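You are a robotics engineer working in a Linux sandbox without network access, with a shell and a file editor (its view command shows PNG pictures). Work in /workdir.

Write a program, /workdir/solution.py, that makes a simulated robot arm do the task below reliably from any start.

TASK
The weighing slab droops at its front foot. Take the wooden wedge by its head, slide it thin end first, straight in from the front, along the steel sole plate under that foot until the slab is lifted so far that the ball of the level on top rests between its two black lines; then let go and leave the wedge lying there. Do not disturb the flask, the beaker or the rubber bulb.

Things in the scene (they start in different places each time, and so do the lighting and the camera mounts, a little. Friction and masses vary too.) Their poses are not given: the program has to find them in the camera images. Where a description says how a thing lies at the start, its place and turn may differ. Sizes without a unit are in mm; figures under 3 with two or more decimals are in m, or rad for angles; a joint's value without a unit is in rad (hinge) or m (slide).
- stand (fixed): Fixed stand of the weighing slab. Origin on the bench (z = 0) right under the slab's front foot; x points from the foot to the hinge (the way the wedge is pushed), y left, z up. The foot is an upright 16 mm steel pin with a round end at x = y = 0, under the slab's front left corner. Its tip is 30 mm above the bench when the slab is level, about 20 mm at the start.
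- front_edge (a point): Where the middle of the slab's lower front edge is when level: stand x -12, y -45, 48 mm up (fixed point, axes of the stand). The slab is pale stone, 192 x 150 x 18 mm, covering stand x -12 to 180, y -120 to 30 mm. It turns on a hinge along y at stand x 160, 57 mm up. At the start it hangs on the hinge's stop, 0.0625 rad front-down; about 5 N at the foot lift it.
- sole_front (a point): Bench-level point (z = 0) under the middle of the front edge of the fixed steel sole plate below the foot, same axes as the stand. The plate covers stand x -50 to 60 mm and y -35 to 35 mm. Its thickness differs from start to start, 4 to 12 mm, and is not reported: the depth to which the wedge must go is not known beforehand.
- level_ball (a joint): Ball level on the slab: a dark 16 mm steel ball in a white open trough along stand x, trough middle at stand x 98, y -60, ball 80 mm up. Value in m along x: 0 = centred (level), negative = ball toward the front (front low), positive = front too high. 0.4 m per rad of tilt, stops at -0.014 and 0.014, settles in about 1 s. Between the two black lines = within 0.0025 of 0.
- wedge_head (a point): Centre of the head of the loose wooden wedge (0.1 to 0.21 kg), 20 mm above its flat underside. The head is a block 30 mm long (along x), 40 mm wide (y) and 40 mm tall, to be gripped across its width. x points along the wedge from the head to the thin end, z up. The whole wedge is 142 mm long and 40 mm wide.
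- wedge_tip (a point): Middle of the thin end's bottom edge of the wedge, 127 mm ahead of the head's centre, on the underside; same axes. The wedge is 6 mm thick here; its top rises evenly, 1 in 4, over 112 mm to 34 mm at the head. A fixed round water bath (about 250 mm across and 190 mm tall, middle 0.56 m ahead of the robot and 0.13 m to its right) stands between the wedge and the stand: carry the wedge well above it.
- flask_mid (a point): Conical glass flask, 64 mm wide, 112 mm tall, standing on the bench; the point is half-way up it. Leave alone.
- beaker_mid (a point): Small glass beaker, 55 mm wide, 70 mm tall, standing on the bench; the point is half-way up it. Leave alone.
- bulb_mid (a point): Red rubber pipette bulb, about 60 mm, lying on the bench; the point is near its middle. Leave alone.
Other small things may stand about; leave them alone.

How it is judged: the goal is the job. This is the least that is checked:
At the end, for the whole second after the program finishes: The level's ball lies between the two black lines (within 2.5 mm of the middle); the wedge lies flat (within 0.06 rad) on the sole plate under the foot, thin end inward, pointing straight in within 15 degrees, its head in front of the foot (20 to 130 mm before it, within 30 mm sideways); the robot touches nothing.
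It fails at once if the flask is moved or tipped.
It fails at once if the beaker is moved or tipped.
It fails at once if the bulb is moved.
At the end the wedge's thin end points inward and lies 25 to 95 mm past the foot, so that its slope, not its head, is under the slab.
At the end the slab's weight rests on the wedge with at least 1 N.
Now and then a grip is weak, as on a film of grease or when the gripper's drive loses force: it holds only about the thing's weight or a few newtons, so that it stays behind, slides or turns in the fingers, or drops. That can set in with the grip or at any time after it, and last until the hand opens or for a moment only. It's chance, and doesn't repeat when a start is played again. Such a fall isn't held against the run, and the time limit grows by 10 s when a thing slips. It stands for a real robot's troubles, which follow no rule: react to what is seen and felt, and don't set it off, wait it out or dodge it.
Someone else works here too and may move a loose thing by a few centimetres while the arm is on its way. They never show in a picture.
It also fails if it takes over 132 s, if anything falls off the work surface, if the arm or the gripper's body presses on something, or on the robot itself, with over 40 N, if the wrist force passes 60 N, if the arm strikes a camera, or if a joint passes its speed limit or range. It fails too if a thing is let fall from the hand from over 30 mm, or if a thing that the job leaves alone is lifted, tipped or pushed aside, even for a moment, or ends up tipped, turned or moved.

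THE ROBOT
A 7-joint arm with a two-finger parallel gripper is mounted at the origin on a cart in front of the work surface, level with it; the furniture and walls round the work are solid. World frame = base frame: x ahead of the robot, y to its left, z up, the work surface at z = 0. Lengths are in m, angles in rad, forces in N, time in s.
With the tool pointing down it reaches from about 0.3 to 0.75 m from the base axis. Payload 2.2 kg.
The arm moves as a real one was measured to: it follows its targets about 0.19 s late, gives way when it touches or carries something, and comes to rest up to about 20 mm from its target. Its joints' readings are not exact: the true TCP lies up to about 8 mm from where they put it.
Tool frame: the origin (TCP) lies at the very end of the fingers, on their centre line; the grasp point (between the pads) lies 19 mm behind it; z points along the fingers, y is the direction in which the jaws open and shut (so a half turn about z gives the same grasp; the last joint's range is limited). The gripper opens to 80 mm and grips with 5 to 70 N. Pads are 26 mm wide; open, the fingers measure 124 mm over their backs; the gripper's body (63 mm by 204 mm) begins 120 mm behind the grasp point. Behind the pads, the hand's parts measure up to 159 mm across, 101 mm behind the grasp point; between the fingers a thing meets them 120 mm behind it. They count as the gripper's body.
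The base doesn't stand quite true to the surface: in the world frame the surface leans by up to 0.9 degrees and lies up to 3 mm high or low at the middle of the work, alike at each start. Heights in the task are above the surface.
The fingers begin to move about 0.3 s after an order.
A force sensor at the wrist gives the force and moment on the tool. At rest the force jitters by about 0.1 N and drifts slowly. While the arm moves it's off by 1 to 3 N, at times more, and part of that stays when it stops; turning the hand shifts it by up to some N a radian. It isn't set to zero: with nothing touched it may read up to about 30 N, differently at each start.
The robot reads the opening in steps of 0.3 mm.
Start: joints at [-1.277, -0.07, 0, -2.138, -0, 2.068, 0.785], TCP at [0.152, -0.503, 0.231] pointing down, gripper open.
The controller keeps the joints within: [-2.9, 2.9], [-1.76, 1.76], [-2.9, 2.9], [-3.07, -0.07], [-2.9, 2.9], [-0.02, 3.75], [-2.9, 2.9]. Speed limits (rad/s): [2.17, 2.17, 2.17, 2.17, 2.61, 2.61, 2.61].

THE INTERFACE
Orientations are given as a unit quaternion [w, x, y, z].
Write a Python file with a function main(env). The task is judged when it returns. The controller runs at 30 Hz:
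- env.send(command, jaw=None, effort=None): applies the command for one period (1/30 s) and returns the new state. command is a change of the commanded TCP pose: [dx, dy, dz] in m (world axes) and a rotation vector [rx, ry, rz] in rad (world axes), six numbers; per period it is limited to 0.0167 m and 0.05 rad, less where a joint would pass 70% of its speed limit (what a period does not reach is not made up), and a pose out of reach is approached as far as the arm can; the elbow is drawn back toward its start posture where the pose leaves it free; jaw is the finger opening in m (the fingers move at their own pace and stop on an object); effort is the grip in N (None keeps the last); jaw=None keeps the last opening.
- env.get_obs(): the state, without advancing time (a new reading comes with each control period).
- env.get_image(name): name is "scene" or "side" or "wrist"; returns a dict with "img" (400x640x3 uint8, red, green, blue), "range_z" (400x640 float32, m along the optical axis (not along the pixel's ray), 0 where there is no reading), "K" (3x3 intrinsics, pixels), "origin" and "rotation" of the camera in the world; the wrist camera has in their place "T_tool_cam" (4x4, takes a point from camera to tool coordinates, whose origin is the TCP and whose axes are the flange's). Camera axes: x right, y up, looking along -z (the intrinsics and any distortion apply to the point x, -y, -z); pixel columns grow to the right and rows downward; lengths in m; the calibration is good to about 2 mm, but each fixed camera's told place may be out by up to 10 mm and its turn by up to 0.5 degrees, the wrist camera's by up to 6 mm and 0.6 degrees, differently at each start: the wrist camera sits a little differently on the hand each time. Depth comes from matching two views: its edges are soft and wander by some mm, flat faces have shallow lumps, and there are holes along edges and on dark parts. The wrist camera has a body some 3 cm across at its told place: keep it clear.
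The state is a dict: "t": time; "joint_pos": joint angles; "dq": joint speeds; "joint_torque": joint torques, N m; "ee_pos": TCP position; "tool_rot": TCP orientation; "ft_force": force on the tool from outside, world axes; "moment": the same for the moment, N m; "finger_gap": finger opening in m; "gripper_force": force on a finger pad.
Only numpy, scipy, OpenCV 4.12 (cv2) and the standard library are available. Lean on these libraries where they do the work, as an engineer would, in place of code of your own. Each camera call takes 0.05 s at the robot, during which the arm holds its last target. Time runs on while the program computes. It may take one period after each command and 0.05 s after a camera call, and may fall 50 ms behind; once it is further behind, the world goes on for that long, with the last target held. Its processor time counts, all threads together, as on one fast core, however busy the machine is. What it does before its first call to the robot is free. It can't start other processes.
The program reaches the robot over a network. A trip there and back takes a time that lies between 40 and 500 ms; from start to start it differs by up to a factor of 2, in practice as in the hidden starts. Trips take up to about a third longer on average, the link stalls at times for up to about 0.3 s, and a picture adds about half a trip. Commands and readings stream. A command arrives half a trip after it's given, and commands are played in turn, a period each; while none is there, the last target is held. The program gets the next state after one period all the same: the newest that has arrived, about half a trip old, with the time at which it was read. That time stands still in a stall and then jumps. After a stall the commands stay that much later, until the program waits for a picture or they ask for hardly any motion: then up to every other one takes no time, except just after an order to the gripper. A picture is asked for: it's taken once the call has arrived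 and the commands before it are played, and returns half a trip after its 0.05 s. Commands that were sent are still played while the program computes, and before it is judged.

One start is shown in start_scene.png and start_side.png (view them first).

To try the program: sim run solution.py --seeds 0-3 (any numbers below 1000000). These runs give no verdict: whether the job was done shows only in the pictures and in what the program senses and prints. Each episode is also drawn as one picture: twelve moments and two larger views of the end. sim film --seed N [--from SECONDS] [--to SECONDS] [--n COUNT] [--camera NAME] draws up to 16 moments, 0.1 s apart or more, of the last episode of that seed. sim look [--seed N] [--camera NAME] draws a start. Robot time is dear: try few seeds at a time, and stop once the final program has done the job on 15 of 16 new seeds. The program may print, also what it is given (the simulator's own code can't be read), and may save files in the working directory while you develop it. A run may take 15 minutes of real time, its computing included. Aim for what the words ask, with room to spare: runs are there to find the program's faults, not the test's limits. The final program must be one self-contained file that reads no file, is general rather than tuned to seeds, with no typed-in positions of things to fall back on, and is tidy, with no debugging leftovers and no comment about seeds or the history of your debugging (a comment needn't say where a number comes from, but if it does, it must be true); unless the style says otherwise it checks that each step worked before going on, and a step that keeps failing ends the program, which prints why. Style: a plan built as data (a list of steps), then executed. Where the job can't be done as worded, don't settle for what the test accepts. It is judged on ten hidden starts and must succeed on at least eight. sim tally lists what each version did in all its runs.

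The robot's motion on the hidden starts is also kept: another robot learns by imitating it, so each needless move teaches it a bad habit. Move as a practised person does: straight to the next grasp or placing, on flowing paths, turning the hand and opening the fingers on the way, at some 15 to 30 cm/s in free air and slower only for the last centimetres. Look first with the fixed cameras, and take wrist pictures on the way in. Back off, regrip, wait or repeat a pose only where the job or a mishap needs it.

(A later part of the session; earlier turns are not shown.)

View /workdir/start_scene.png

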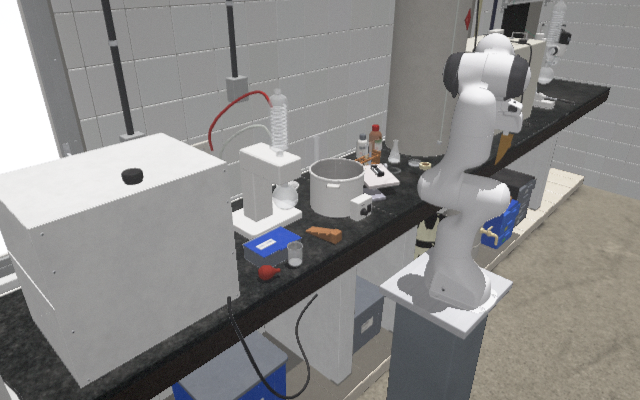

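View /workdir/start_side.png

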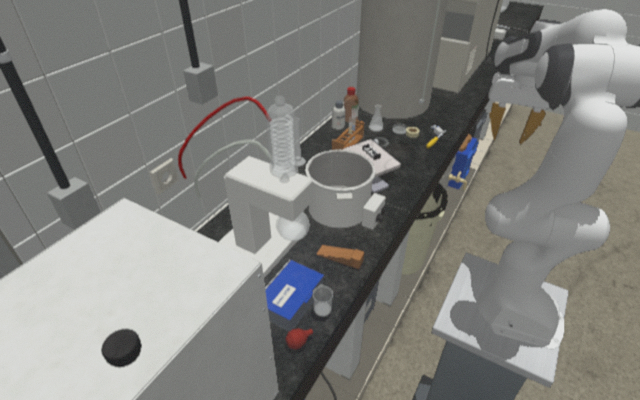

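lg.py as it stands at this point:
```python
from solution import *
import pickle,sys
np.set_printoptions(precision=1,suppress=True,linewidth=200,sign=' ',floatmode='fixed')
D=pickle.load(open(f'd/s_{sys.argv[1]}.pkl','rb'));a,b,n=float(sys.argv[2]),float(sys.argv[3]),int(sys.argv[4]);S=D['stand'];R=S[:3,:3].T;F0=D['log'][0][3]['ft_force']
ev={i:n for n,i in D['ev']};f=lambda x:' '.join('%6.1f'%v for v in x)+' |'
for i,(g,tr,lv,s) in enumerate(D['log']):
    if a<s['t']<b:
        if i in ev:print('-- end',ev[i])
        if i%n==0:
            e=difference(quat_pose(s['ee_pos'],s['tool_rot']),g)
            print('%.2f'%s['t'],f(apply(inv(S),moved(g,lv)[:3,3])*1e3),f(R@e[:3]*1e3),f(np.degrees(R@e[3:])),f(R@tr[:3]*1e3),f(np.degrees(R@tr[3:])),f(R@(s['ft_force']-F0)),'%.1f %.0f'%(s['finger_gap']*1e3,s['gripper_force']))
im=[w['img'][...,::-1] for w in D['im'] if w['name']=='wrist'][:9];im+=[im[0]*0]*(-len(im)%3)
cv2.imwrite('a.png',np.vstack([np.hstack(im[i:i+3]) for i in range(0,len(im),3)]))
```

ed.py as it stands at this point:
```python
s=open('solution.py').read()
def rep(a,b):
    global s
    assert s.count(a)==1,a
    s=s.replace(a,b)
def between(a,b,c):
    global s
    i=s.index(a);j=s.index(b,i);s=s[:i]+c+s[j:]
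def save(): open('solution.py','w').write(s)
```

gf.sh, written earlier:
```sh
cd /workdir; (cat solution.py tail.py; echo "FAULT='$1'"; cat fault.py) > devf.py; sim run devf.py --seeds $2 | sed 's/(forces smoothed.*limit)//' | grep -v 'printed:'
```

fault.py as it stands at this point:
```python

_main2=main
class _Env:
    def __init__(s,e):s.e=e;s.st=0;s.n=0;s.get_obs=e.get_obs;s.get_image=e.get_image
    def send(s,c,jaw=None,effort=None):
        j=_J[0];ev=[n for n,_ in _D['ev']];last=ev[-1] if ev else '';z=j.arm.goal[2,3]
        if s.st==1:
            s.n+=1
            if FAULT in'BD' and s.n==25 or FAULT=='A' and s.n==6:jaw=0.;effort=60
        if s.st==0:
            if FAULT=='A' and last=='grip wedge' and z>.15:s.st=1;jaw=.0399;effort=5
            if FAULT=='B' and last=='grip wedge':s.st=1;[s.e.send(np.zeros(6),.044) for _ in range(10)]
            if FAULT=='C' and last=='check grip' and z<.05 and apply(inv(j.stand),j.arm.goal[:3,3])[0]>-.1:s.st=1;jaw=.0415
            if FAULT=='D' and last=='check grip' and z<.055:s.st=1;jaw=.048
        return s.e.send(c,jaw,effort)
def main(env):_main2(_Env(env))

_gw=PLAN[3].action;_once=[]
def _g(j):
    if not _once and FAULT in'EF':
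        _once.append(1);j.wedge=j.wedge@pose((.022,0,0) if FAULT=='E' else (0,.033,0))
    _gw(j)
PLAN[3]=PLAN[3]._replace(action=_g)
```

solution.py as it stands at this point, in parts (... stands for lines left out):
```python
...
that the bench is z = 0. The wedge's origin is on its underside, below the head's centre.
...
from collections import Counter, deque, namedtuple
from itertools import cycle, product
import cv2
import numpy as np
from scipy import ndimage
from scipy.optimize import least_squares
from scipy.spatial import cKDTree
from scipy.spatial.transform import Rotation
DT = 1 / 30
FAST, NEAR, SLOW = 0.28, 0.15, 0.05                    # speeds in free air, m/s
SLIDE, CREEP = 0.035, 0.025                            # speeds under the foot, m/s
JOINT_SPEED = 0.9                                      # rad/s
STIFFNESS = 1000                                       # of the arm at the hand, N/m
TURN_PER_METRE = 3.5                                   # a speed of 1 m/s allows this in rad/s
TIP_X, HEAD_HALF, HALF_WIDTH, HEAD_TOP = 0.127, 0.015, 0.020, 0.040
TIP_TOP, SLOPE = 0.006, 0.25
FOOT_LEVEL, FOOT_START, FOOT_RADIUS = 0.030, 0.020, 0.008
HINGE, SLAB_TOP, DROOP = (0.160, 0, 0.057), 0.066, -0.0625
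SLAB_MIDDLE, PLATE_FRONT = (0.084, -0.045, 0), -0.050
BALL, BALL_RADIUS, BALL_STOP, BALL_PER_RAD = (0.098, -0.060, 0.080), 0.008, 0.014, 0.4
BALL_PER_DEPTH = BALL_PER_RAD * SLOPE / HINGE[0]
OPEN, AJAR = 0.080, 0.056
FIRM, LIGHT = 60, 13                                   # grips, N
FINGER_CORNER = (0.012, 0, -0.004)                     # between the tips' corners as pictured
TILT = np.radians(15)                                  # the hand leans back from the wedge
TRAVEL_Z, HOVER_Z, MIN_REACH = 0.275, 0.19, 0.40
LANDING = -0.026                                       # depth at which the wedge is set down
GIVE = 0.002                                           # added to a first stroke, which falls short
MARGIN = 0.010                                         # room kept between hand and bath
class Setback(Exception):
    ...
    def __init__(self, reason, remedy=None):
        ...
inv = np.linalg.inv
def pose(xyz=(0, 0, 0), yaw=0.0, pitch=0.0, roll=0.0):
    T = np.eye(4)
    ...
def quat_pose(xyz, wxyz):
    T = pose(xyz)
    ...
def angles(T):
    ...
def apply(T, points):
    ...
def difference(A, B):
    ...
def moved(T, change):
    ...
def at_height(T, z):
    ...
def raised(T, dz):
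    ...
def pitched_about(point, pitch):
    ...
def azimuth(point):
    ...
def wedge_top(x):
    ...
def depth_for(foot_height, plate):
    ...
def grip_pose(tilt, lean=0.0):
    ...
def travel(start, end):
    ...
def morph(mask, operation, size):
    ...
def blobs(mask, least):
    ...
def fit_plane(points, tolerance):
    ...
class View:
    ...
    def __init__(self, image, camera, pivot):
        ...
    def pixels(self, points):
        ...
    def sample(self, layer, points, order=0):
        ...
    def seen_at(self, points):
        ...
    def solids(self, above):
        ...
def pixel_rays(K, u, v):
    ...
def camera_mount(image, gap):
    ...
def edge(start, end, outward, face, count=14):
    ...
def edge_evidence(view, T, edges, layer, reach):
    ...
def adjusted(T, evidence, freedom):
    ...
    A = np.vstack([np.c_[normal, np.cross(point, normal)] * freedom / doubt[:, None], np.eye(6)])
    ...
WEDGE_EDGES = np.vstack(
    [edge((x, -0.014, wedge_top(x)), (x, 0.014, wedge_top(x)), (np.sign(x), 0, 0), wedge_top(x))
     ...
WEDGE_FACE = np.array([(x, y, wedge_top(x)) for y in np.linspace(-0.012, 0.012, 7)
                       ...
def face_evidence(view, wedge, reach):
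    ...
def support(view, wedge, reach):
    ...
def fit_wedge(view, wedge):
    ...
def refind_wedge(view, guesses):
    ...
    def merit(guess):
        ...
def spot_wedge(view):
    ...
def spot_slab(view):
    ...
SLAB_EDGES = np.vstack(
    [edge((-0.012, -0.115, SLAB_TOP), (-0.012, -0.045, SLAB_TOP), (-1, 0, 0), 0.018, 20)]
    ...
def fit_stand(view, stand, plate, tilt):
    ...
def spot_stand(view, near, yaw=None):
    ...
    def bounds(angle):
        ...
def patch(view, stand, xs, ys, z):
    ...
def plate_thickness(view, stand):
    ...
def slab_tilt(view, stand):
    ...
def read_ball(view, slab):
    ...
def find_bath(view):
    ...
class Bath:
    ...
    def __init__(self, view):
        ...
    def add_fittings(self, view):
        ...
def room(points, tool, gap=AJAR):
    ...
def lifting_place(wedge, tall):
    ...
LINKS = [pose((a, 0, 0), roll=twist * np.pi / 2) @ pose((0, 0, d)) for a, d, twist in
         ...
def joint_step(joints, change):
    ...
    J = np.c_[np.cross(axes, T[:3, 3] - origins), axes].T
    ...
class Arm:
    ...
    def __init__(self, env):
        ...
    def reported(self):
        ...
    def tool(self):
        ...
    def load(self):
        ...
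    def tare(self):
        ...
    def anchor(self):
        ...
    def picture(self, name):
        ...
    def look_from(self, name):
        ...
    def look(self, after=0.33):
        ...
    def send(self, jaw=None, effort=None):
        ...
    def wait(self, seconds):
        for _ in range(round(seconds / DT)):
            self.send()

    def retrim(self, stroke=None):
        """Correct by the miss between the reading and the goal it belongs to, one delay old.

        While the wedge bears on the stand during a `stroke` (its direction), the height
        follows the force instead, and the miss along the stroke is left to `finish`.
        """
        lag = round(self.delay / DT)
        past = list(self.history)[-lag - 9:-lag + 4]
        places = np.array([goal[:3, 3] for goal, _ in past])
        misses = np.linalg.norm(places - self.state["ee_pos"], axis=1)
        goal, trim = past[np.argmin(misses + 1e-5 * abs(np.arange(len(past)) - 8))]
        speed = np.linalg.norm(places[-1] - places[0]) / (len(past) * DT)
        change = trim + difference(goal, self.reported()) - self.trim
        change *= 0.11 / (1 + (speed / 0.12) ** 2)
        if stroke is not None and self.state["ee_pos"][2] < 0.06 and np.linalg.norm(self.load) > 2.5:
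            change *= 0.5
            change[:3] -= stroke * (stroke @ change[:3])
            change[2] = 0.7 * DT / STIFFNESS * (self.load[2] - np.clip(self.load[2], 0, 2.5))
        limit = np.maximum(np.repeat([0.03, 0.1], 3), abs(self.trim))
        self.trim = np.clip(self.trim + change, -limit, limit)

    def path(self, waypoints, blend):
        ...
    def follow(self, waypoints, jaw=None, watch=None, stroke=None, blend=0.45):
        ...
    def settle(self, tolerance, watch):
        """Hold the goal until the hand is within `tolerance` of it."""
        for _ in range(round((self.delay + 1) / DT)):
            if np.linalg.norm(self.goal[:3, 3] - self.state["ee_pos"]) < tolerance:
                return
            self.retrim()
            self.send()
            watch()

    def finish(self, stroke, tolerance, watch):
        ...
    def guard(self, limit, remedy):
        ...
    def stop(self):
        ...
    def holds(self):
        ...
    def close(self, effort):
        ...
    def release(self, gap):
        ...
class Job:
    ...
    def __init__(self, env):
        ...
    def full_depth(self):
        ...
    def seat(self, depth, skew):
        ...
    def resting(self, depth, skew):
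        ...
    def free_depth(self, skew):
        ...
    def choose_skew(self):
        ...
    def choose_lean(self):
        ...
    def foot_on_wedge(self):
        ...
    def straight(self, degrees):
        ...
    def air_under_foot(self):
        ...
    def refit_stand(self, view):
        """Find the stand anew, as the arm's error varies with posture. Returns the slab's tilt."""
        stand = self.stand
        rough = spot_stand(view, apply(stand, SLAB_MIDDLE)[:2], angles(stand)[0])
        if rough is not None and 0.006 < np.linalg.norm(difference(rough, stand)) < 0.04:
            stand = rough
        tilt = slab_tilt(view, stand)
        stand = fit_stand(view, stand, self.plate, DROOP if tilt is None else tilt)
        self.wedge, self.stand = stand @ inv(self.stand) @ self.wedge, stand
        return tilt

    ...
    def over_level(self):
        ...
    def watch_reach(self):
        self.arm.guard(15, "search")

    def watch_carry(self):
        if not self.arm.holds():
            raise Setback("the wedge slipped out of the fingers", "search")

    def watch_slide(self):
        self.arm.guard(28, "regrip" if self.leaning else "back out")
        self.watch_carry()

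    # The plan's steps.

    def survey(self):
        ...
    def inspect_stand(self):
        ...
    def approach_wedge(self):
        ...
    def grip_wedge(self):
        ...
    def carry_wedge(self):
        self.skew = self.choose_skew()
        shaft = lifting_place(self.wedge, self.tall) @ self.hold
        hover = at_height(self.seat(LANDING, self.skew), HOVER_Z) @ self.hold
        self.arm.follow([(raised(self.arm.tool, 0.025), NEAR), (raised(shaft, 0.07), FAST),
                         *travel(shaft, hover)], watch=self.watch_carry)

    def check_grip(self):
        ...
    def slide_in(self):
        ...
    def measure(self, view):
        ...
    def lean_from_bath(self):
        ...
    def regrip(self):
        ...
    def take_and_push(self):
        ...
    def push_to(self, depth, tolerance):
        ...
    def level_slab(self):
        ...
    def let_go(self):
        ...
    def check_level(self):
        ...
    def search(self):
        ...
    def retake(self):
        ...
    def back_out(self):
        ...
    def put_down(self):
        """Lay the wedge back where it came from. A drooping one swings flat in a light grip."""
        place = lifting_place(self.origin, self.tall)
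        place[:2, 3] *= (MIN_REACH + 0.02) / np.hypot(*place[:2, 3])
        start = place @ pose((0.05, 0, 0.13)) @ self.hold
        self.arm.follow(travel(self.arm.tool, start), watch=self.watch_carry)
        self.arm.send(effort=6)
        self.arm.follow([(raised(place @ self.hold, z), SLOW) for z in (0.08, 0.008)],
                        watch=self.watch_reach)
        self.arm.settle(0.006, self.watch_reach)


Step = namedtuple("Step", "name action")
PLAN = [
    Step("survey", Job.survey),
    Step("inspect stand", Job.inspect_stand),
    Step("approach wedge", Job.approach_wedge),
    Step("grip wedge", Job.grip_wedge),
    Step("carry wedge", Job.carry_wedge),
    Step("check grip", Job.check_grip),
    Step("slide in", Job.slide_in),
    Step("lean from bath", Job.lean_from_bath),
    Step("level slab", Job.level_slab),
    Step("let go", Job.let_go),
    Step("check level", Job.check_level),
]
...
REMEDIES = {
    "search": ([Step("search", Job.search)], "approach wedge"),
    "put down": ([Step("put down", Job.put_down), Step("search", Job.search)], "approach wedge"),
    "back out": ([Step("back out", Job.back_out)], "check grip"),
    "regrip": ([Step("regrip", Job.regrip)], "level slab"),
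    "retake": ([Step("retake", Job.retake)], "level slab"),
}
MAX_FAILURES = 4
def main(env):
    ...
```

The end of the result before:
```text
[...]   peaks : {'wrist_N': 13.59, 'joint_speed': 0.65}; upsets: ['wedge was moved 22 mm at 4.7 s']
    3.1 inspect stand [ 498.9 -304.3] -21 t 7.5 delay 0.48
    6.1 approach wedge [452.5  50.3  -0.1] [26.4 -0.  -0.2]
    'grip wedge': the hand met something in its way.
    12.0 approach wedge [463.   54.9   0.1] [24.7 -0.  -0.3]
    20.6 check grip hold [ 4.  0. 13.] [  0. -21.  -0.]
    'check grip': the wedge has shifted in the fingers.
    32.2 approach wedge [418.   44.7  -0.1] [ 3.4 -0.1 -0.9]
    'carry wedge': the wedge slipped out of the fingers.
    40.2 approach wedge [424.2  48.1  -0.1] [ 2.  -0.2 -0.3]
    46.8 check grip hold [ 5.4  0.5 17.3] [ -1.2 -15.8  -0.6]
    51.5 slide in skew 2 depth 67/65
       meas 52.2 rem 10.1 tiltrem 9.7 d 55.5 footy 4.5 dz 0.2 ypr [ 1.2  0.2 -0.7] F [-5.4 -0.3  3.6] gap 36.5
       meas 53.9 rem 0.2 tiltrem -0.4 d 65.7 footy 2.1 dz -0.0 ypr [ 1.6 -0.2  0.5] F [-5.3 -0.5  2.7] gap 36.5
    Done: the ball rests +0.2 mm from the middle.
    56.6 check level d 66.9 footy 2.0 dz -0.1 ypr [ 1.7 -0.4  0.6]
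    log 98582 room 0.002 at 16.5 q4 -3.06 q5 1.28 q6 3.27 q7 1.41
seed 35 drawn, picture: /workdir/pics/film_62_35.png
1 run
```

```bash
cd /workdir; python3 - <<'E'
import pickle,numpy as np
np.set_printoptions(precision=3,suppress=True)
D=pickle.load(open('d/s_98582.pkl','rb'));F0=D['log'][0][3]['ft_force']
for l in D['log'][::5]:
    s=l[3]
    if 15.5<s['t']<20 or 34.3<s['t']<37:print(round(s['t'],1),s['ee_pos'],(s['ft_force']-F0).round(1),round(s['finger_gap']*1e3,1),round(s['gripper_force'],1))
E
python3 lg.py 98582 0 0 1
```

View /workdir/a.png

```text
15.6 [0.467 0.056 0.017] [-0.2  0.3  0.3] 37.5 38.0
15.8 [0.467 0.056 0.017] [-0.2  0.4 -0. ] 37.5 38.0
16.0 [0.467 0.056 0.017] [ 0.4  0.4 -0.4] 37.5 38.0
16.1 [0.467 0.056 0.017] [-0.7  0.2 -0.4] 37.5 38.0
16.3 [0.471 0.057 0.019] [-0.7  1.5 -1.2] 37.5 38.0
16.5 [0.476 0.055 0.023] [-0.2  0.7 -1.4] 37.5 38.0
16.6 [0.478 0.052 0.031] [ 0.2  0.5 -1.2] 37.5 38.0
16.8 [0.477 0.052 0.037] [ 0.2  0.  -0.6] 37.5 38.0
16.9 [0.475 0.053 0.041] [ 0.1  0.2 -0.8] 37.5 38.0
17.1 [0.47  0.056 0.045] [-0.   0.6 -1.1] 37.5 38.0
17.3 [0.465 0.057 0.049] [-0.5  0.2 -1.9] 37.5 38.0
17.5 [0.463 0.057 0.054] [-0.8  0.7 -1.1] 37.5 38.0
17.6 [0.462 0.058 0.059] [-0.   0.  -1.8] 36.5 60.0
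17.8 [0.463 0.059 0.067] [-0.2  0.6 -1.6] 36.5 60.0
18.0 [0.463 0.06  0.076] [-0.1  1.  -1.8] 36.5 60.0
18.1 [0.462 0.059 0.089] [ 0.1  1.1 -2.4] 36.5 60.0
18.3 [0.459 0.053 0.112] [-0.5  1.1 -2.6] 36.5 60.0
18.4 [0.459 0.05  0.143] [ 2.   0.2 -2.8] 36.5 60.0
18.6 [0.459 0.048 0.191] [ 0.3  0.1 -1.9] 36.5 60.0
18.8 [0.454 0.037 0.228] [ 0.9  0.6 -1.6] 36.5 60.0
19.0 [0.442 0.004 0.258] [-0.1  1.  -0.3] 36.5 60.0
19.1 [ 0.431 -0.038  0.273] [-0.2  2.  -0.6] 36.5 60.0
19.3 [ 0.42  -0.079  0.278] [-0.2  0.3 -1.6] 36.5 60.0
19.5 [ 0.403 -0.13   0.277] [ 0.3 -1.8 -1.3] 36.5 60.0
19.6 [ 0.385 -0.168  0.271] [-0.9 -0.8 -1.3] 36.5 60.0
19.8 [ 0.371 -0.201  0.254] [ 0.   1.  -0.4] 36.5 60.0
20.0 [ 0.359 -0.228  0.227] [-0.4 -0.9 -1.5] 36.5 60.0
34.4 [0.421 0.048 0.02 ] [ 0.2  0.4 -0.3] 80.0 0.0
34.5 [0.421 0.047 0.02 ] [ 0.   0.5 -0. ] 80.0 0.0
34.7 [0.422 0.046 0.02 ] [-0.   0.4 -0. ] 67.4 0.0
34.9 [0.422 0.045 0.02 ] [-0.1  0.4 -0. ] 49.5 0.0
35.0 [0.422 0.044 0.02 ] [-0.2  0.7  0.1] 36.5 60.1
35.2 [0.422 0.044 0.02 ] [-0.2  0.8 -0.2] 39.1 9.9
35.4 [0.422 0.044 0.02 ] [0.  0.8 0. ] 39.4 7.0
35.6 [0.422 0.044 0.02 ] [0.1 0.5 0.1] 39.4 7.0
35.7 [0.422 0.044 0.02 ] [-0.5  0.8  0.4] 39.4 7.0
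35.8 [0.422 0.044 0.02 ] [-0.6 -0.3 -0.1] 39.4 7.0
36.1 [0.427 0.047 0.023] [-0.6 -0.5 -1.9] 39.4 7.0
36.2 [0.431 0.049 0.032] [-0.3  0.5 -2.6] 38.7 7.0
36.4 [0.434 0.049 0.062] [ 1.1 -0.   0.2] 13.5 0.0
36.5 [0.435 0.048 0.103] [ 0.4  0.4 -0.2] 0.6 0.0
36.7 [0.432 0.045 0.151] [ 0.6 -0.1  0.9] 0.3 0.0
36.9 [0.431 0.045 0.175] [-1.  -0.1  0.7] 0.3 0.0
```

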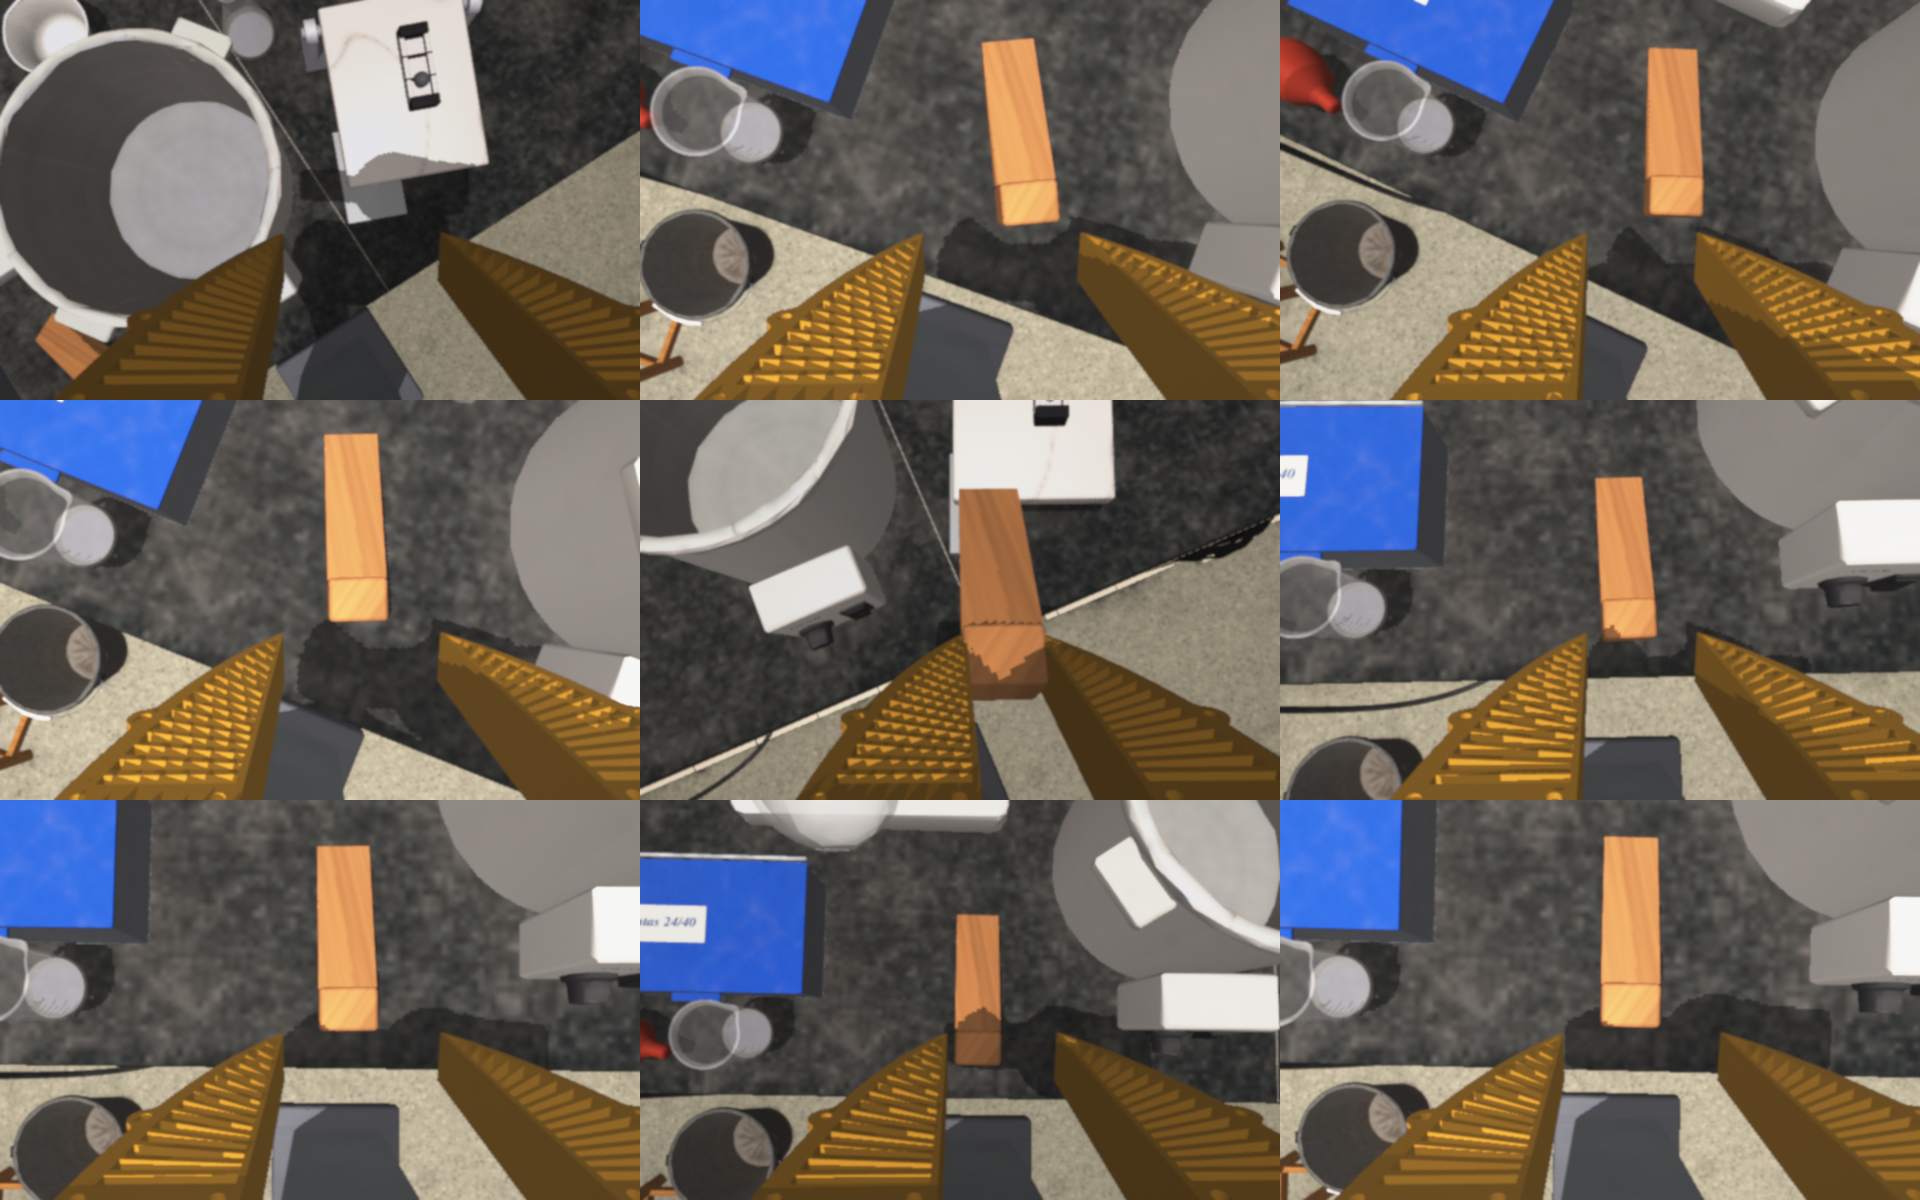

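```bash
cd /workdir; python3 - <<'E'
from ed import *
rep("Find the stand anew, as the arm's error varies with posture. Returns the slab's tilt.","Find the stand anew, as the arm's error varies with posture; gives the slab's tilt.")
rep("    def watch_slide",'''    def watch_lift(self):
        self.watch_carry()
        if self.arm.tool[2, 3] < 0.1 and self.arm.state["gripper_force"] < 0.7 * FIRM:
            raise Setback("the grip has gone weak", "put down")

    def watch_slide''')
rep("*travel(shaft, hover)], watch=self.watch_carry)","*travel(shaft, hover)], watch=self.watch_lift)")
rep("""            self.send()
            gaps.append(self.state["finger_gap"])
""","""            before = self.state["t"]
            self.send()
            if self.state["t"] > before:
                gaps.append(self.state["finger_gap"])
""")
between("        start = place @ pose((0.05","        self.arm.settle(0.006, self.watch_reach)\n\n\nStep",'''        path = [(raised(place @ self.hold, 0.008), SLOW)]
        if self.arm.tool[2, 3] > 0.1:
            start = place @ pose((0.05, 0, 0.13)) @ self.hold
            self.arm.follow(travel(self.arm.tool, start), watch=self.watch_carry)
            path.insert(0, (raised(place @ self.hold, 0.08), SLOW))

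        def watch():
            self.watch_reach()
            if self.arm.load[2] > 3 and self.arm.state["gripper_force"] > 2 * LIGHT:
                self.arm.send(effort=LIGHT / 2)
        self.arm.follow(path, watch=watch)
''')
rep("self.arm.settle(0.006, self.watch_reach)\n\n\nStep","self.arm.settle(0.006, watch)\n\n\nStep")
rep("Lay the wedge back where it came from. A drooping one swings flat in a light grip.","Lay the wedge back. If its tip touches first, ease the grip so that it swings flat.")
save()
t=open('fault.py').read()
t=t.replace("            if FAULT=='B'","            if FAULT=='G' and last=='grip wedge' and z>.03:s.st=1;effort=8\n            if FAULT=='B'")
open('fault.py','w').write(t)
E
awk 'length>100{print FNR": "length}' solution.py; sh gf.sh G 28 | grep -v meas; sh gf.sh A 33 | grep -v meas
```

```text
585: 101
seed 28: ran (37.68 s, 0.17 s of it while the program computed)
  peaks : {'wrist_N': 5.86, 'joint_speed': 0.45}
    3.3 inspect stand [ 476.4 -328.3] -22 t 6.7 delay 0.56
    6.4 approach wedge [445.1  60.9  -0.1] [10.4 -0.1 -0.6]
    'carry wedge': the grip has gone weak.
    18.3 approach wedge [411.2  57.1  -0.1] [-3.  -0.1 -0.5]
    25.4 check grip hold [ 6.1  0.2 16.1] [ -0.2 -15.3  -0.2]
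    30.3 slide in skew 0 depth 70/68
    Done: the ball rests -0.3 mm from the middle.
    36.1 check level d 69.3 footy -0.1 dz 0.0 ypr [ 0.2  0.1 -0.2]
    log 81183 room 0.020 at 0.4 q4 -2.96 q5 0.92 q6 3.11 q7 1.75
seed 28 drawn, picture: /workdir/pics/film_63_28.png
1 run
seed 33: ran (39.71 s, 0.19 s of it while the program computed)
  peaks : {'wrist_N': 4.97, 'joint_speed': 0.41}; upsets: ['wedge was moved 18 mm at 5.2 s']
    2.9 inspect stand [ 458. -373.] -37 t 9.8 delay 0.51
    6.1 approach wedge [452.   66.1  -0.3] [-18.5   0.1  -0.8]
    'carry wedge': the grip has gone weak.
    21.4 approach wedge [414.5  83.1  -0.2] [-22.2  -0.    0.2]
    28.3 check grip hold [ 5.9 -0.2 15.6] [ -0.  -15.7  -0.1]
    32.9 slide in skew 0 depth 58/56
    Done: the ball rests +0.7 mm from the middle.
    38.2 check level d 57.4 footy -0.1 dz 0.3 ypr [1.5 0.7 0.2]
    log 107585 room 0.020 at 0.4 q4 -2.88 q5 0.89 q6 3.07 q7 2.19
seed 33 drawn, picture: /workdir/pics/film_64_33.png
1 run
```

```bash
cd /workdir; python3 - <<'E'
from ed import *
rep("""        def watch():
            self.watch_reach()
""","""        def watch():
            self.watch_carry()
            self.watch_reach()
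""")
rep("""        if stroke is not None and self.state["ee_pos"][2] < 0.06 and np.linalg.norm(self.load) > 2.5:
""","""        bearing = self.state["ee_pos"][2] < 0.06 and np.linalg.norm(self.load) > 2.5
        if stroke is not None and bearing:
""")
save()
E
sim run solution.py --seeds 100-107 | sed 's/(forces smoothed.*limit)//' | grep -v printed:
```

```text
seed 100: ran (25.32 s, 0.16 s of it while the program computed)
  peaks : {'wrist_N': 5.25, 'joint_speed': 0.42}
    Done: the ball rests -0.4 mm from the middle.
seed 101: ran (43.61 s, 0.39 s of it while the program computed)
  peaks : {'wrist_N': 5.23, 'joint_speed': 0.44}
    'check grip': the wedge has shifted in the fingers.
    Done: the ball rests +1.3 mm from the middle.
seed 102: ran (23.53 s, 0.22 s of it while the program computed)
  peaks : {'wrist_N': 5.0, 'joint_speed': 0.36}; upsets: ['wedge was moved 26 mm at 4.9 s']
    Done: the ball rests +0.0 mm from the middle.
seed 103: ran (28.62 s, 0.22 s of it while the program computed)
  peaks : {'wrist_N': 4.81, 'joint_speed': 0.54}; upsets: ['wedge was moved 18 mm at 5.8 s']
    Done: the ball rests -0.1 mm from the middle.
seed 104: ran (33.28 s, 0.29 s of it while the program computed)
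  peaks : {'wrist_N': 4.94, 'joint_speed': 0.41}
    'carry wedge': the grip has gone weak.
    Done: the ball rests -0.0 mm from the middle.
seed 105: ran (25.07 s, 0.23 s of it while the program computed)
  peaks : {'wrist_N': 6.07, 'joint_speed': 0.43}; upsets: ['wedge was moved 29 mm at 5.3 s']
    Done: the ball rests +0.2 mm from the middle.
seed 106: ran (26.12 s, 0.27 s of it while the program computed)
  peaks : {'wrist_N': 5.71, 'joint_speed': 0.4}
    Done: the ball rests -0.3 mm from the middle.
seed 107: ran (24.72 s, 0.22 s of it while the program computed)
  peaks : {'wrist_N': 5.78, 'joint_speed': 0.41}
    Done: the ball rests +0.2 mm from the middle.
seed 100 drawn, picture: /workdir/pics/film_72_100.png
seed 101 drawn, picture: /workdir/pics/film_72_101.png
seed 102 drawn, picture: /workdir/pics/film_72_102.png
seed 103 drawn, picture: /workdir/pics/film_72_103.png
seed 104 drawn, picture: /workdir/pics/film_72_104.png
seed 105 drawn, picture: /workdir/pics/film_72_105.png
seed 106 drawn, picture: /workdir/pics/film_72_106.png
seed 107 drawn, picture: /workdir/pics/film_72_107.png
8 run
```

```bash
cd /workdir; sim run solution.py --seeds 108-115 | sed 's/(forces smoothed.*limit)//' | grep -v -e printed: -e drawn; python3 - <<'E'
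import cv2,glob,numpy as np
a=[]
for s in range(100,116):
    im=cv2.imread(glob.glob(f'pics/film_*_{s}.png')[-1])[675:]
    im=cv2.resize(np.hstack([im[:,130:500],im[:,790:1030]]),None,fx=.8,fy=.8);cv2.putText(im,str(s),(5,25),0,.8,(0,255,0),2);a.append(im)
cv2.imwrite('a.png',np.vstack([np.hstack(a[i:i+4]) for i in range(0,16,4)]))
E
sim tally | tail -8
```

View /workdir/a.png

```text
seed 108: ran (37.41 s, 0.33 s of it while the program computed)
  peaks : {'wrist_N': 5.23, 'joint_speed': 0.39}; upsets: ['wedge was moved 27 mm at 5.6 s']
    'carry wedge': the grip has gone weak.
    Done: the ball rests +0.3 mm from the middle.
seed 109: ran (28.78 s, 0.2 s of it while the program computed)
  peaks : {'wrist_N': 5.06, 'joint_speed': 0.48}
    Done: the ball rests -0.1 mm from the middle.
seed 110: ran (41.08 s, 0.36 s of it while the program computed)
  peaks : {'wrist_N': 6.88, 'joint_speed': 0.51}
    'lean from bath': the wedge slipped out of the fingers.
    'search': the wedge already lies under the slab.
    Done: the ball rests +0.8 mm from the middle.
seed 111: ran (31.2 s, 0.17 s of it while the program computed)
  peaks : {'wrist_N': 5.6, 'joint_speed': 0.38}
    Done: the ball rests -1.1 mm from the middle.
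seed 112: ran (33.9 s, 0.31 s of it while the program computed)
  peaks : {'wrist_N': 5.79, 'joint_speed': 0.53}
    Done: the ball rests -0.3 mm from the middle.
seed 113: ran (25.27 s, 0.23 s of it while the program computed)
  peaks : {'wrist_N': 5.56, 'joint_speed': 0.43}
    Done: the ball rests +0.4 mm from the middle.
seed 114: ran (27.38 s, 0.33 s of it while the program computed)
  peaks : {'wrist_N': 4.83, 'joint_speed': 0.42}
    Done: the ball rests +0.4 mm from the middle.
seed 115: ran (43.23 s, 0.42 s of it while the program computed)
  peaks : {'wrist_N': 5.31, 'joint_speed': 0.37}
    'carry wedge': the grip has gone weak.
    Done: the ball rests +0.3 mm from the middle.
8 run
version 14, devf.py: 1 runs, on seeds 34; peak wrist force 5 N, highest fall 6 mm, largest shift of a thing to be left alone 0 mm
version 15, devf.py: 1 runs, on seeds 35; peak wrist force 36 N, highest fall 0 mm, largest shift of a thing to be left alone 0 mm
version 16, devf.py: 1 runs, on seeds 33; peak wrist force 5 N, highest fall 3 mm, largest shift of a thing to be left alone 0 mm
version 17, devf.py: 1 runs, on seeds 35; peak wrist force 25 N, highest fall 0 mm, largest shift of a thing to be left alone 0 mm
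version 18, devf.py: 1 runs, on seeds 35; peak wrist force 14 N, highest fall 2 mm, largest shift of a thing to be left alone 0 mm
version 19, devf.py: 1 runs, on seeds 28; peak wrist force 6 N, highest fall 0 mm, largest shift of a thing to be left alone 0 mm
version 20, devf.py: 1 runs, on seeds 33; peak wrist force 5 N, highest fall 0 mm, largest shift of a thing to be left alone 0 mm
version 21, solution.py as it stands: 16 runs, on seeds 100-115; peak wrist force 7 N, highest fall 1 mm, largest shift of a thing to be left alone 0 mm
```

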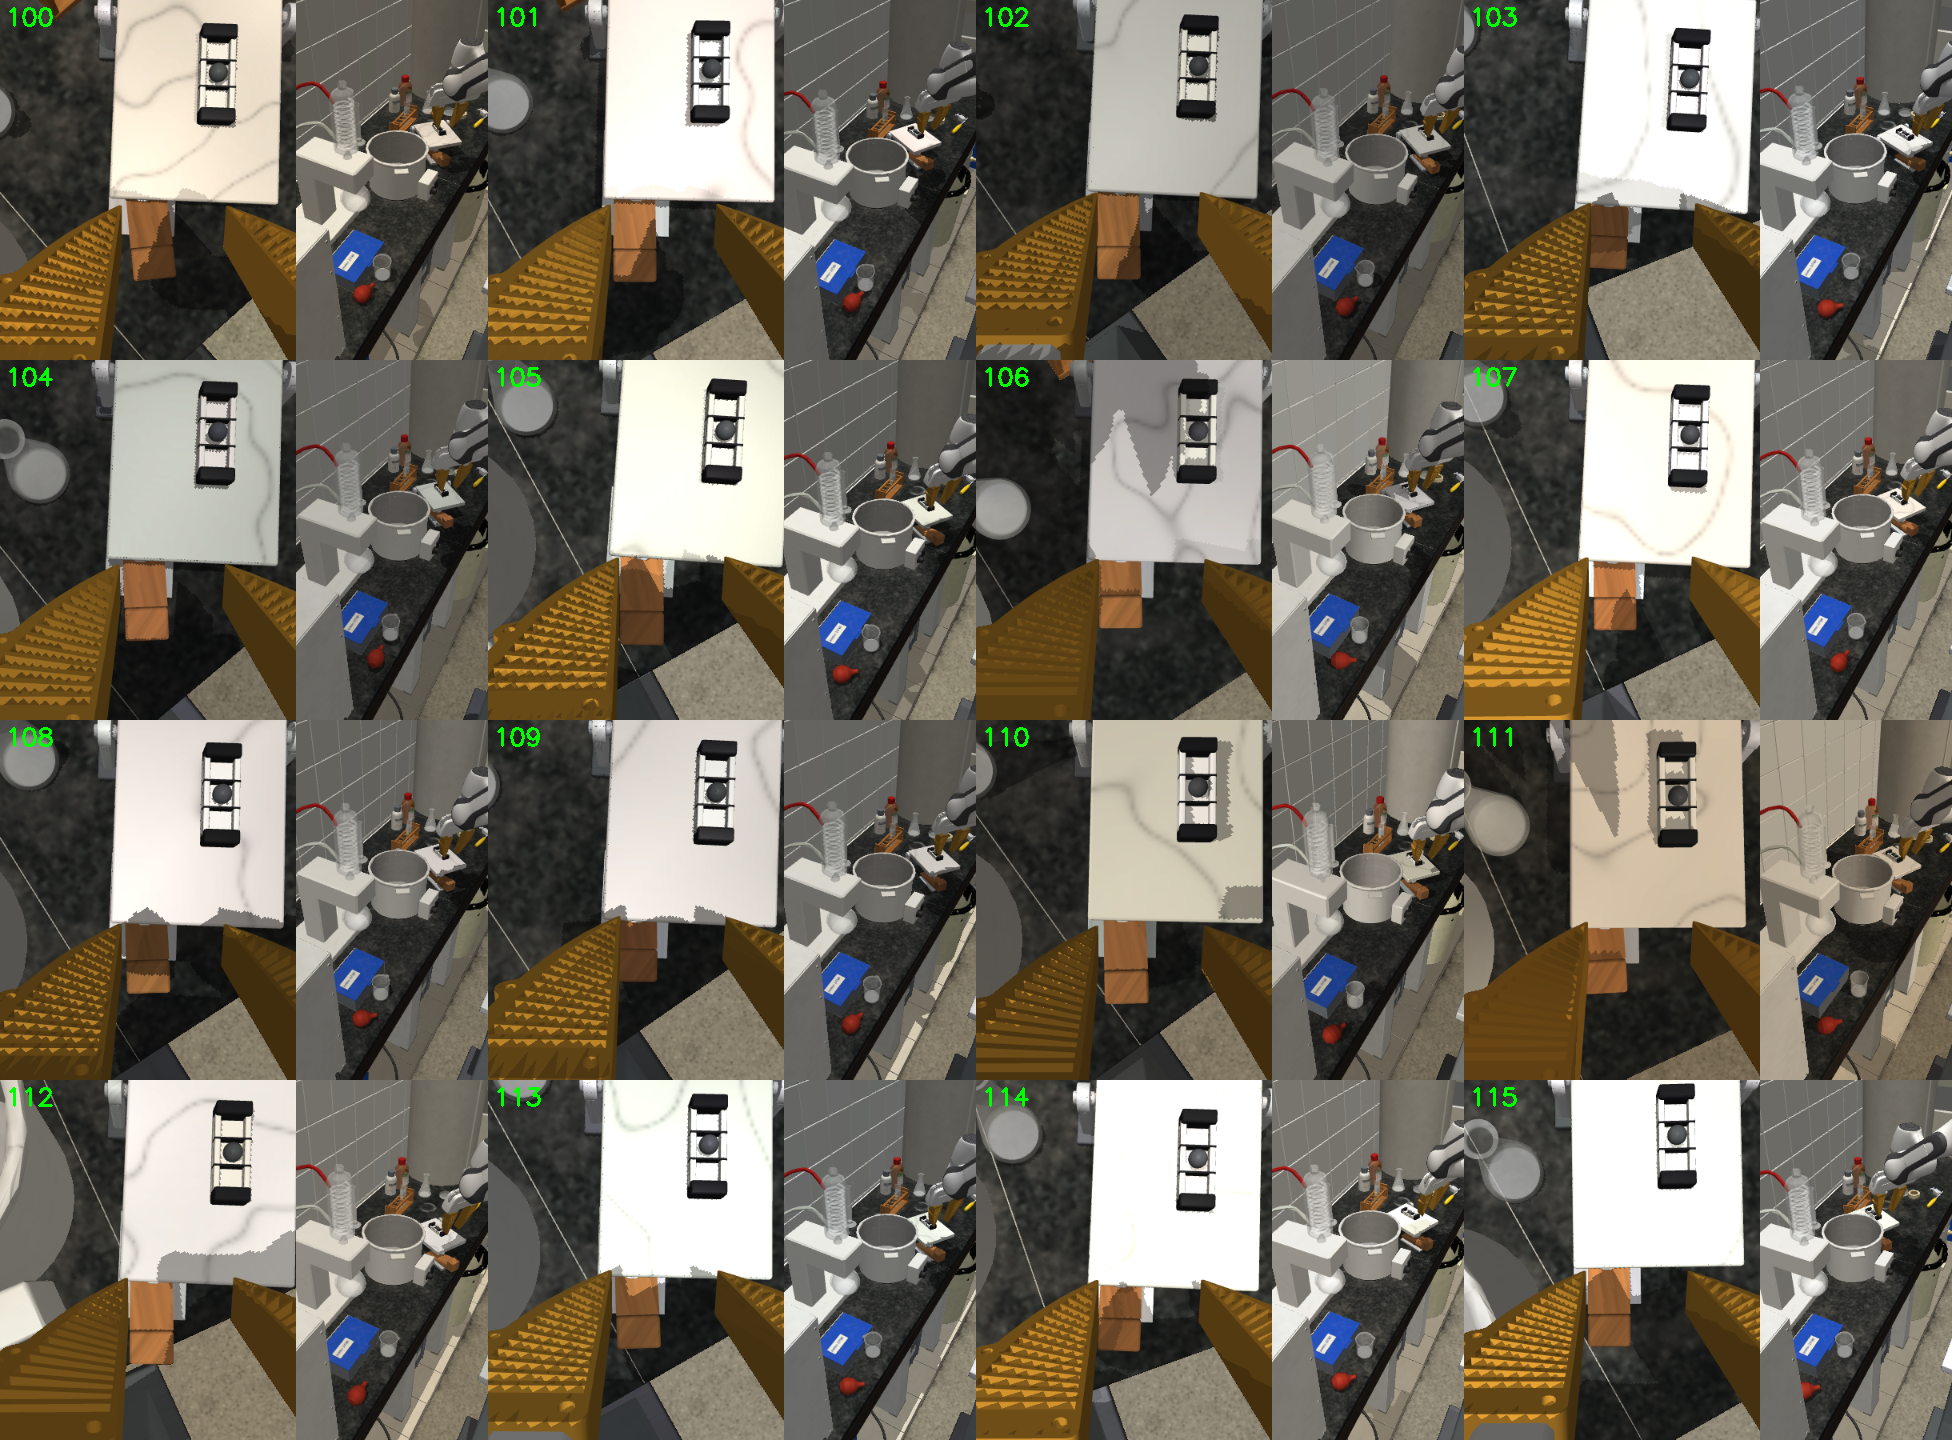

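```bash
cd /workdir; python3 - <<'E'
import pickle,glob,numpy as np
for f in glob.glob('d/s_*')+glob.glob('old/s_*'):
    D=pickle.load(open(f,'rb'));ev=D['ev']
    for (n,i),(m,k) in zip(ev,ev[1:]):
        if n=='grip wedge' and m=='carry wedge':
            F=[l[3]['gripper_force'] for l in D['log'][i:k] if l[3]['ee_pos'][2]<.1]
            print(f[-10:-4],round(F[0]),round(min(F)),end=' | ')
E
echo; sim tally | head -14; python3 -m pyflakes solution.py 2>&1 | head -3; grep -n -i -E 'seed|debug|pickle|open\(' solution.py; wc -l solution.py
```

```text
_83248 60 60 | 107704 60 60 | _87310 60 60 | 116876 60 5 | _70663 60 60 | _80586 60 60 | _92819 60 60 | _92819 60 60 | 109184 60 60 | _98379 60 60 | _81125 60 60 | 112480 60 60 | 112480 60 60 | 101598 60 60 | _99351 60 60 | _96707 60 60 | _92441 60 60 | _86126 60 60 | _98582 60 38 | _98582 60 0 | _98582 60 60 | 111209 60 60 | 107585 60 5 | 107585 60 60 | _81183 60 8 | _81183 60 60 | _80586 60 60 | _98379 60 60 | _81908 60 60 | _80182 60 60 | 104547 60 60 | 
versions 1-9: 53 runs
version 10, devf.py: 1 runs, on seeds 28; peak wrist force 6 N, highest fall 0 mm, largest shift of a thing to be left alone 0 mm
version 11, devf.py: 1 runs, on seeds 29; peak wrist force 5 N, highest fall 0 mm, largest shift of a thing to be left alone 0 mm
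version 12, devf.py: 1 runs, on seeds 26; peak wrist force 12 N, highest fall 7 mm, largest shift of a thing to be left alone 0 mm
version 13, devf.py: 1 runs, on seeds 33; peak wrist force 2 N, highest fall 667 mm, largest shift of a thing to be left alone 0 mm
version 14, devf.py: 1 runs, on seeds 34; peak wrist force 5 N, highest fall 6 mm, largest shift of a thing to be left alone 0 mm
version 15, devf.py: 1 runs, on seeds 35; peak wrist force 36 N, highest fall 0 mm, largest shift of a thing to be left alone 0 mm
version 16, devf.py: 1 runs, on seeds 33; peak wrist force 5 N, highest fall 3 mm, largest shift of a thing to be left alone 0 mm
version 17, devf.py: 1 runs, on seeds 35; peak wrist force 25 N, highest fall 0 mm, largest shift of a thing to be left alone 0 mm
version 18, devf.py: 1 runs, on seeds 35; peak wrist force 14 N, highest fall 2 mm, largest shift of a thing to be left alone 0 mm
version 19, devf.py: 1 runs, on seeds 28; peak wrist force 6 N, highest fall 0 mm, largest shift of a thing to be left alone 0 mm
version 20, devf.py: 1 runs, on seeds 33; peak wrist force 5 N, highest fall 0 mm, largest shift of a thing to be left alone 0 mm
version 21, solution.py as it stands: 16 runs, on seeds 100-115; peak wrist force 7 N, highest fall 1 mm, largest shift of a thing to be left alone 0 mm
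1113 solution.py
```

```bash
cd /workdir; for s in 104 108 115; do sim film --seed $s --from 8.5 --to 13.5 --n 8 --camera wrist; done | awk '{print $2}' > fl.txt; python3 -c "
import cv2,numpy as np
cv2.imwrite('a.png',np.vstack([cv2.imread(f.strip()) for f in open('fl.txt')]))"
```

View /workdir/a.png

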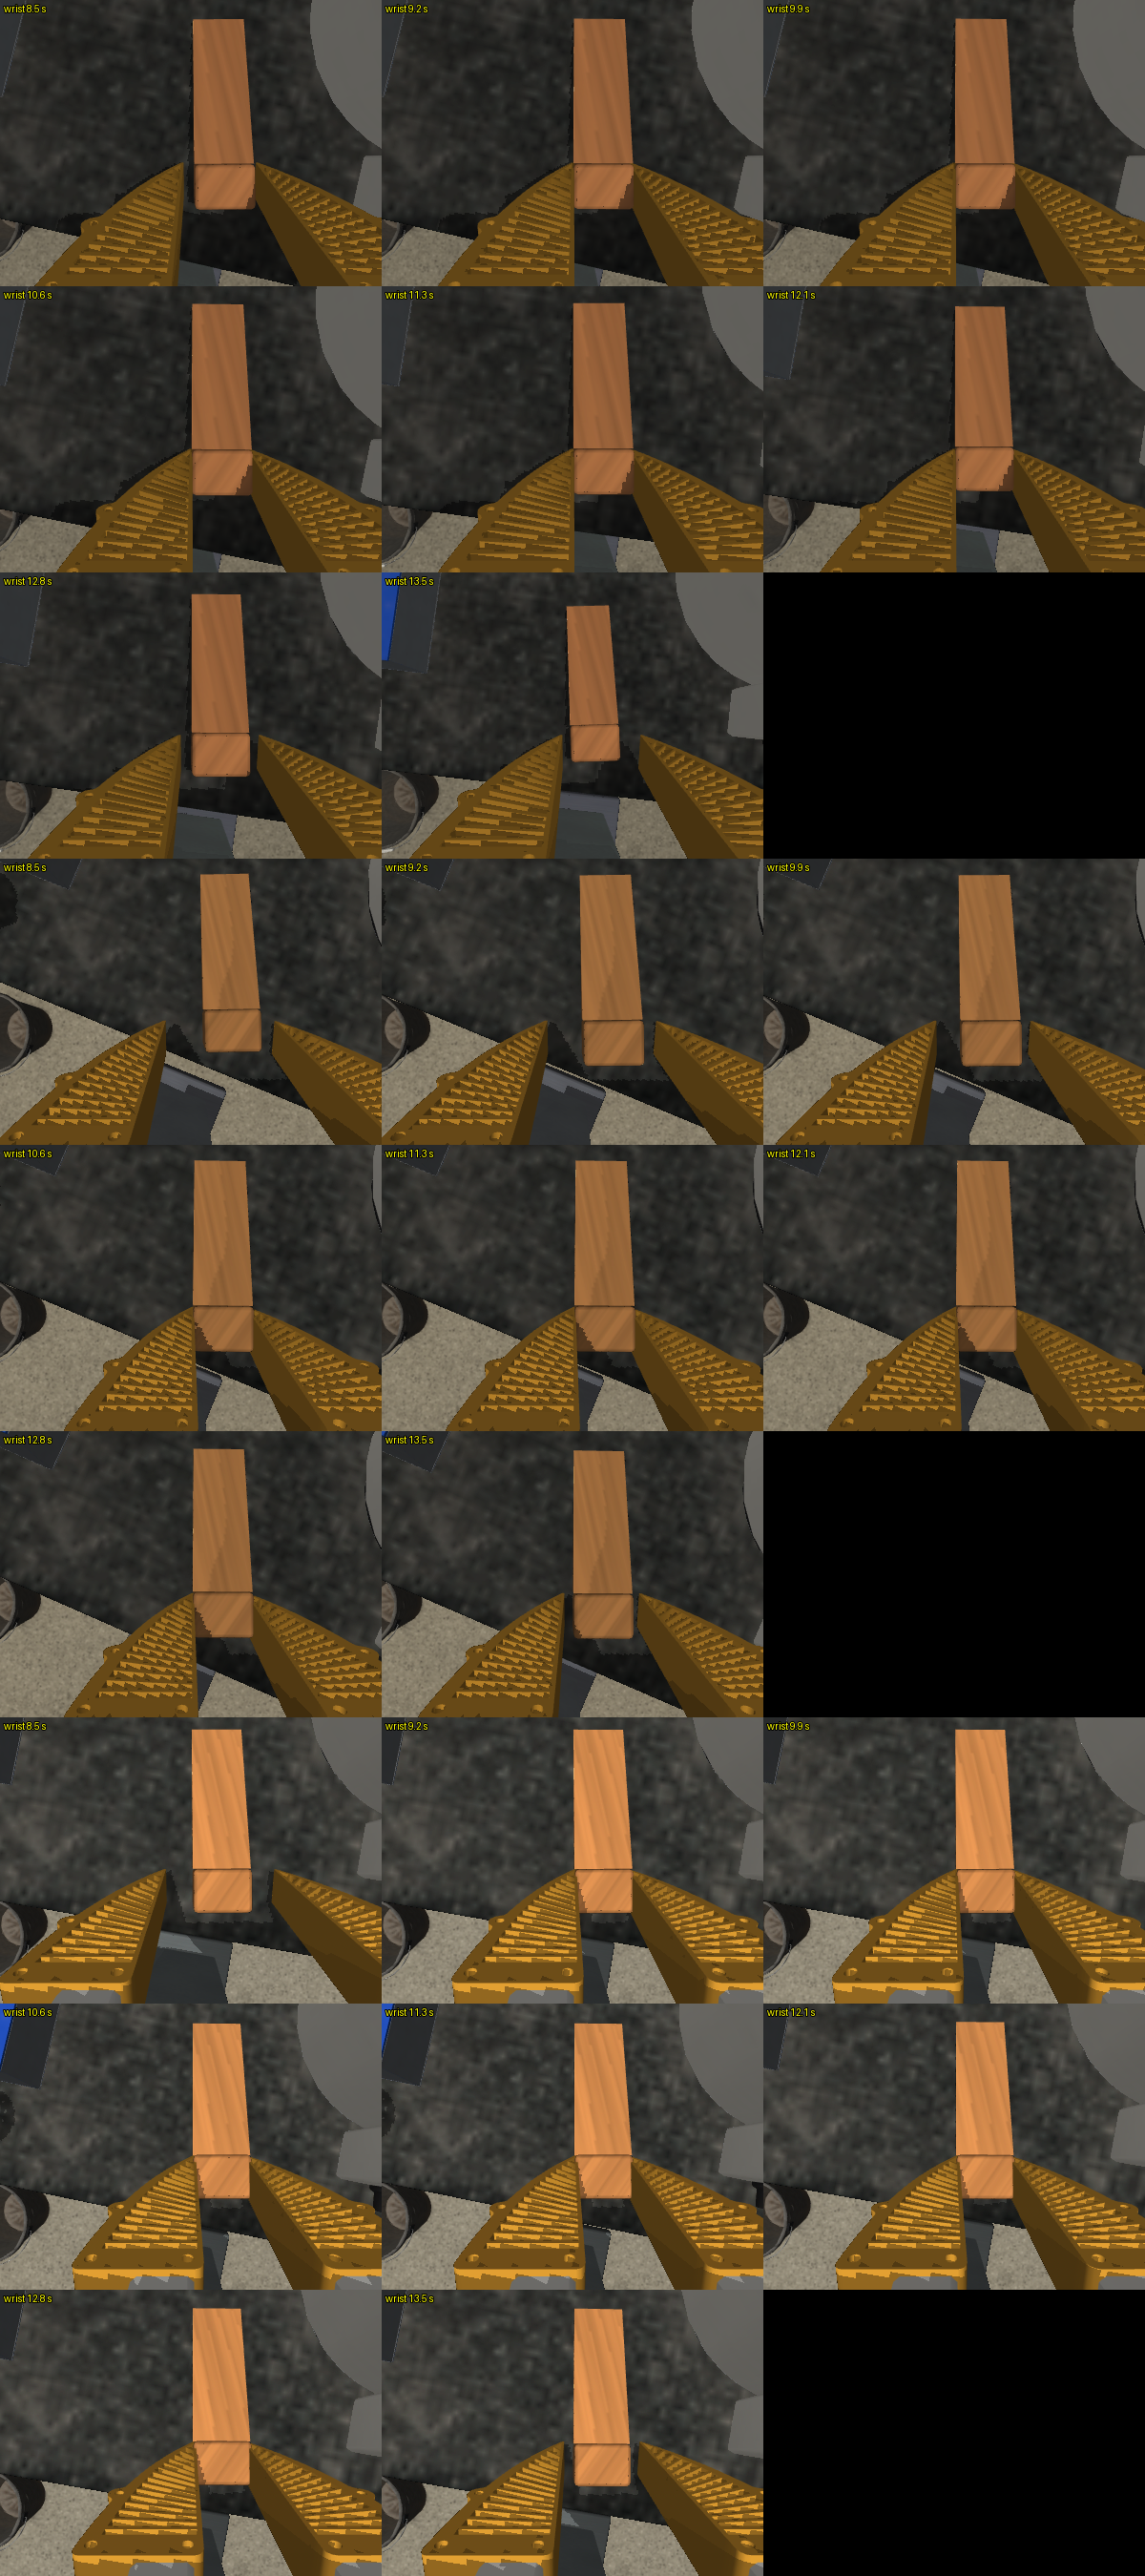

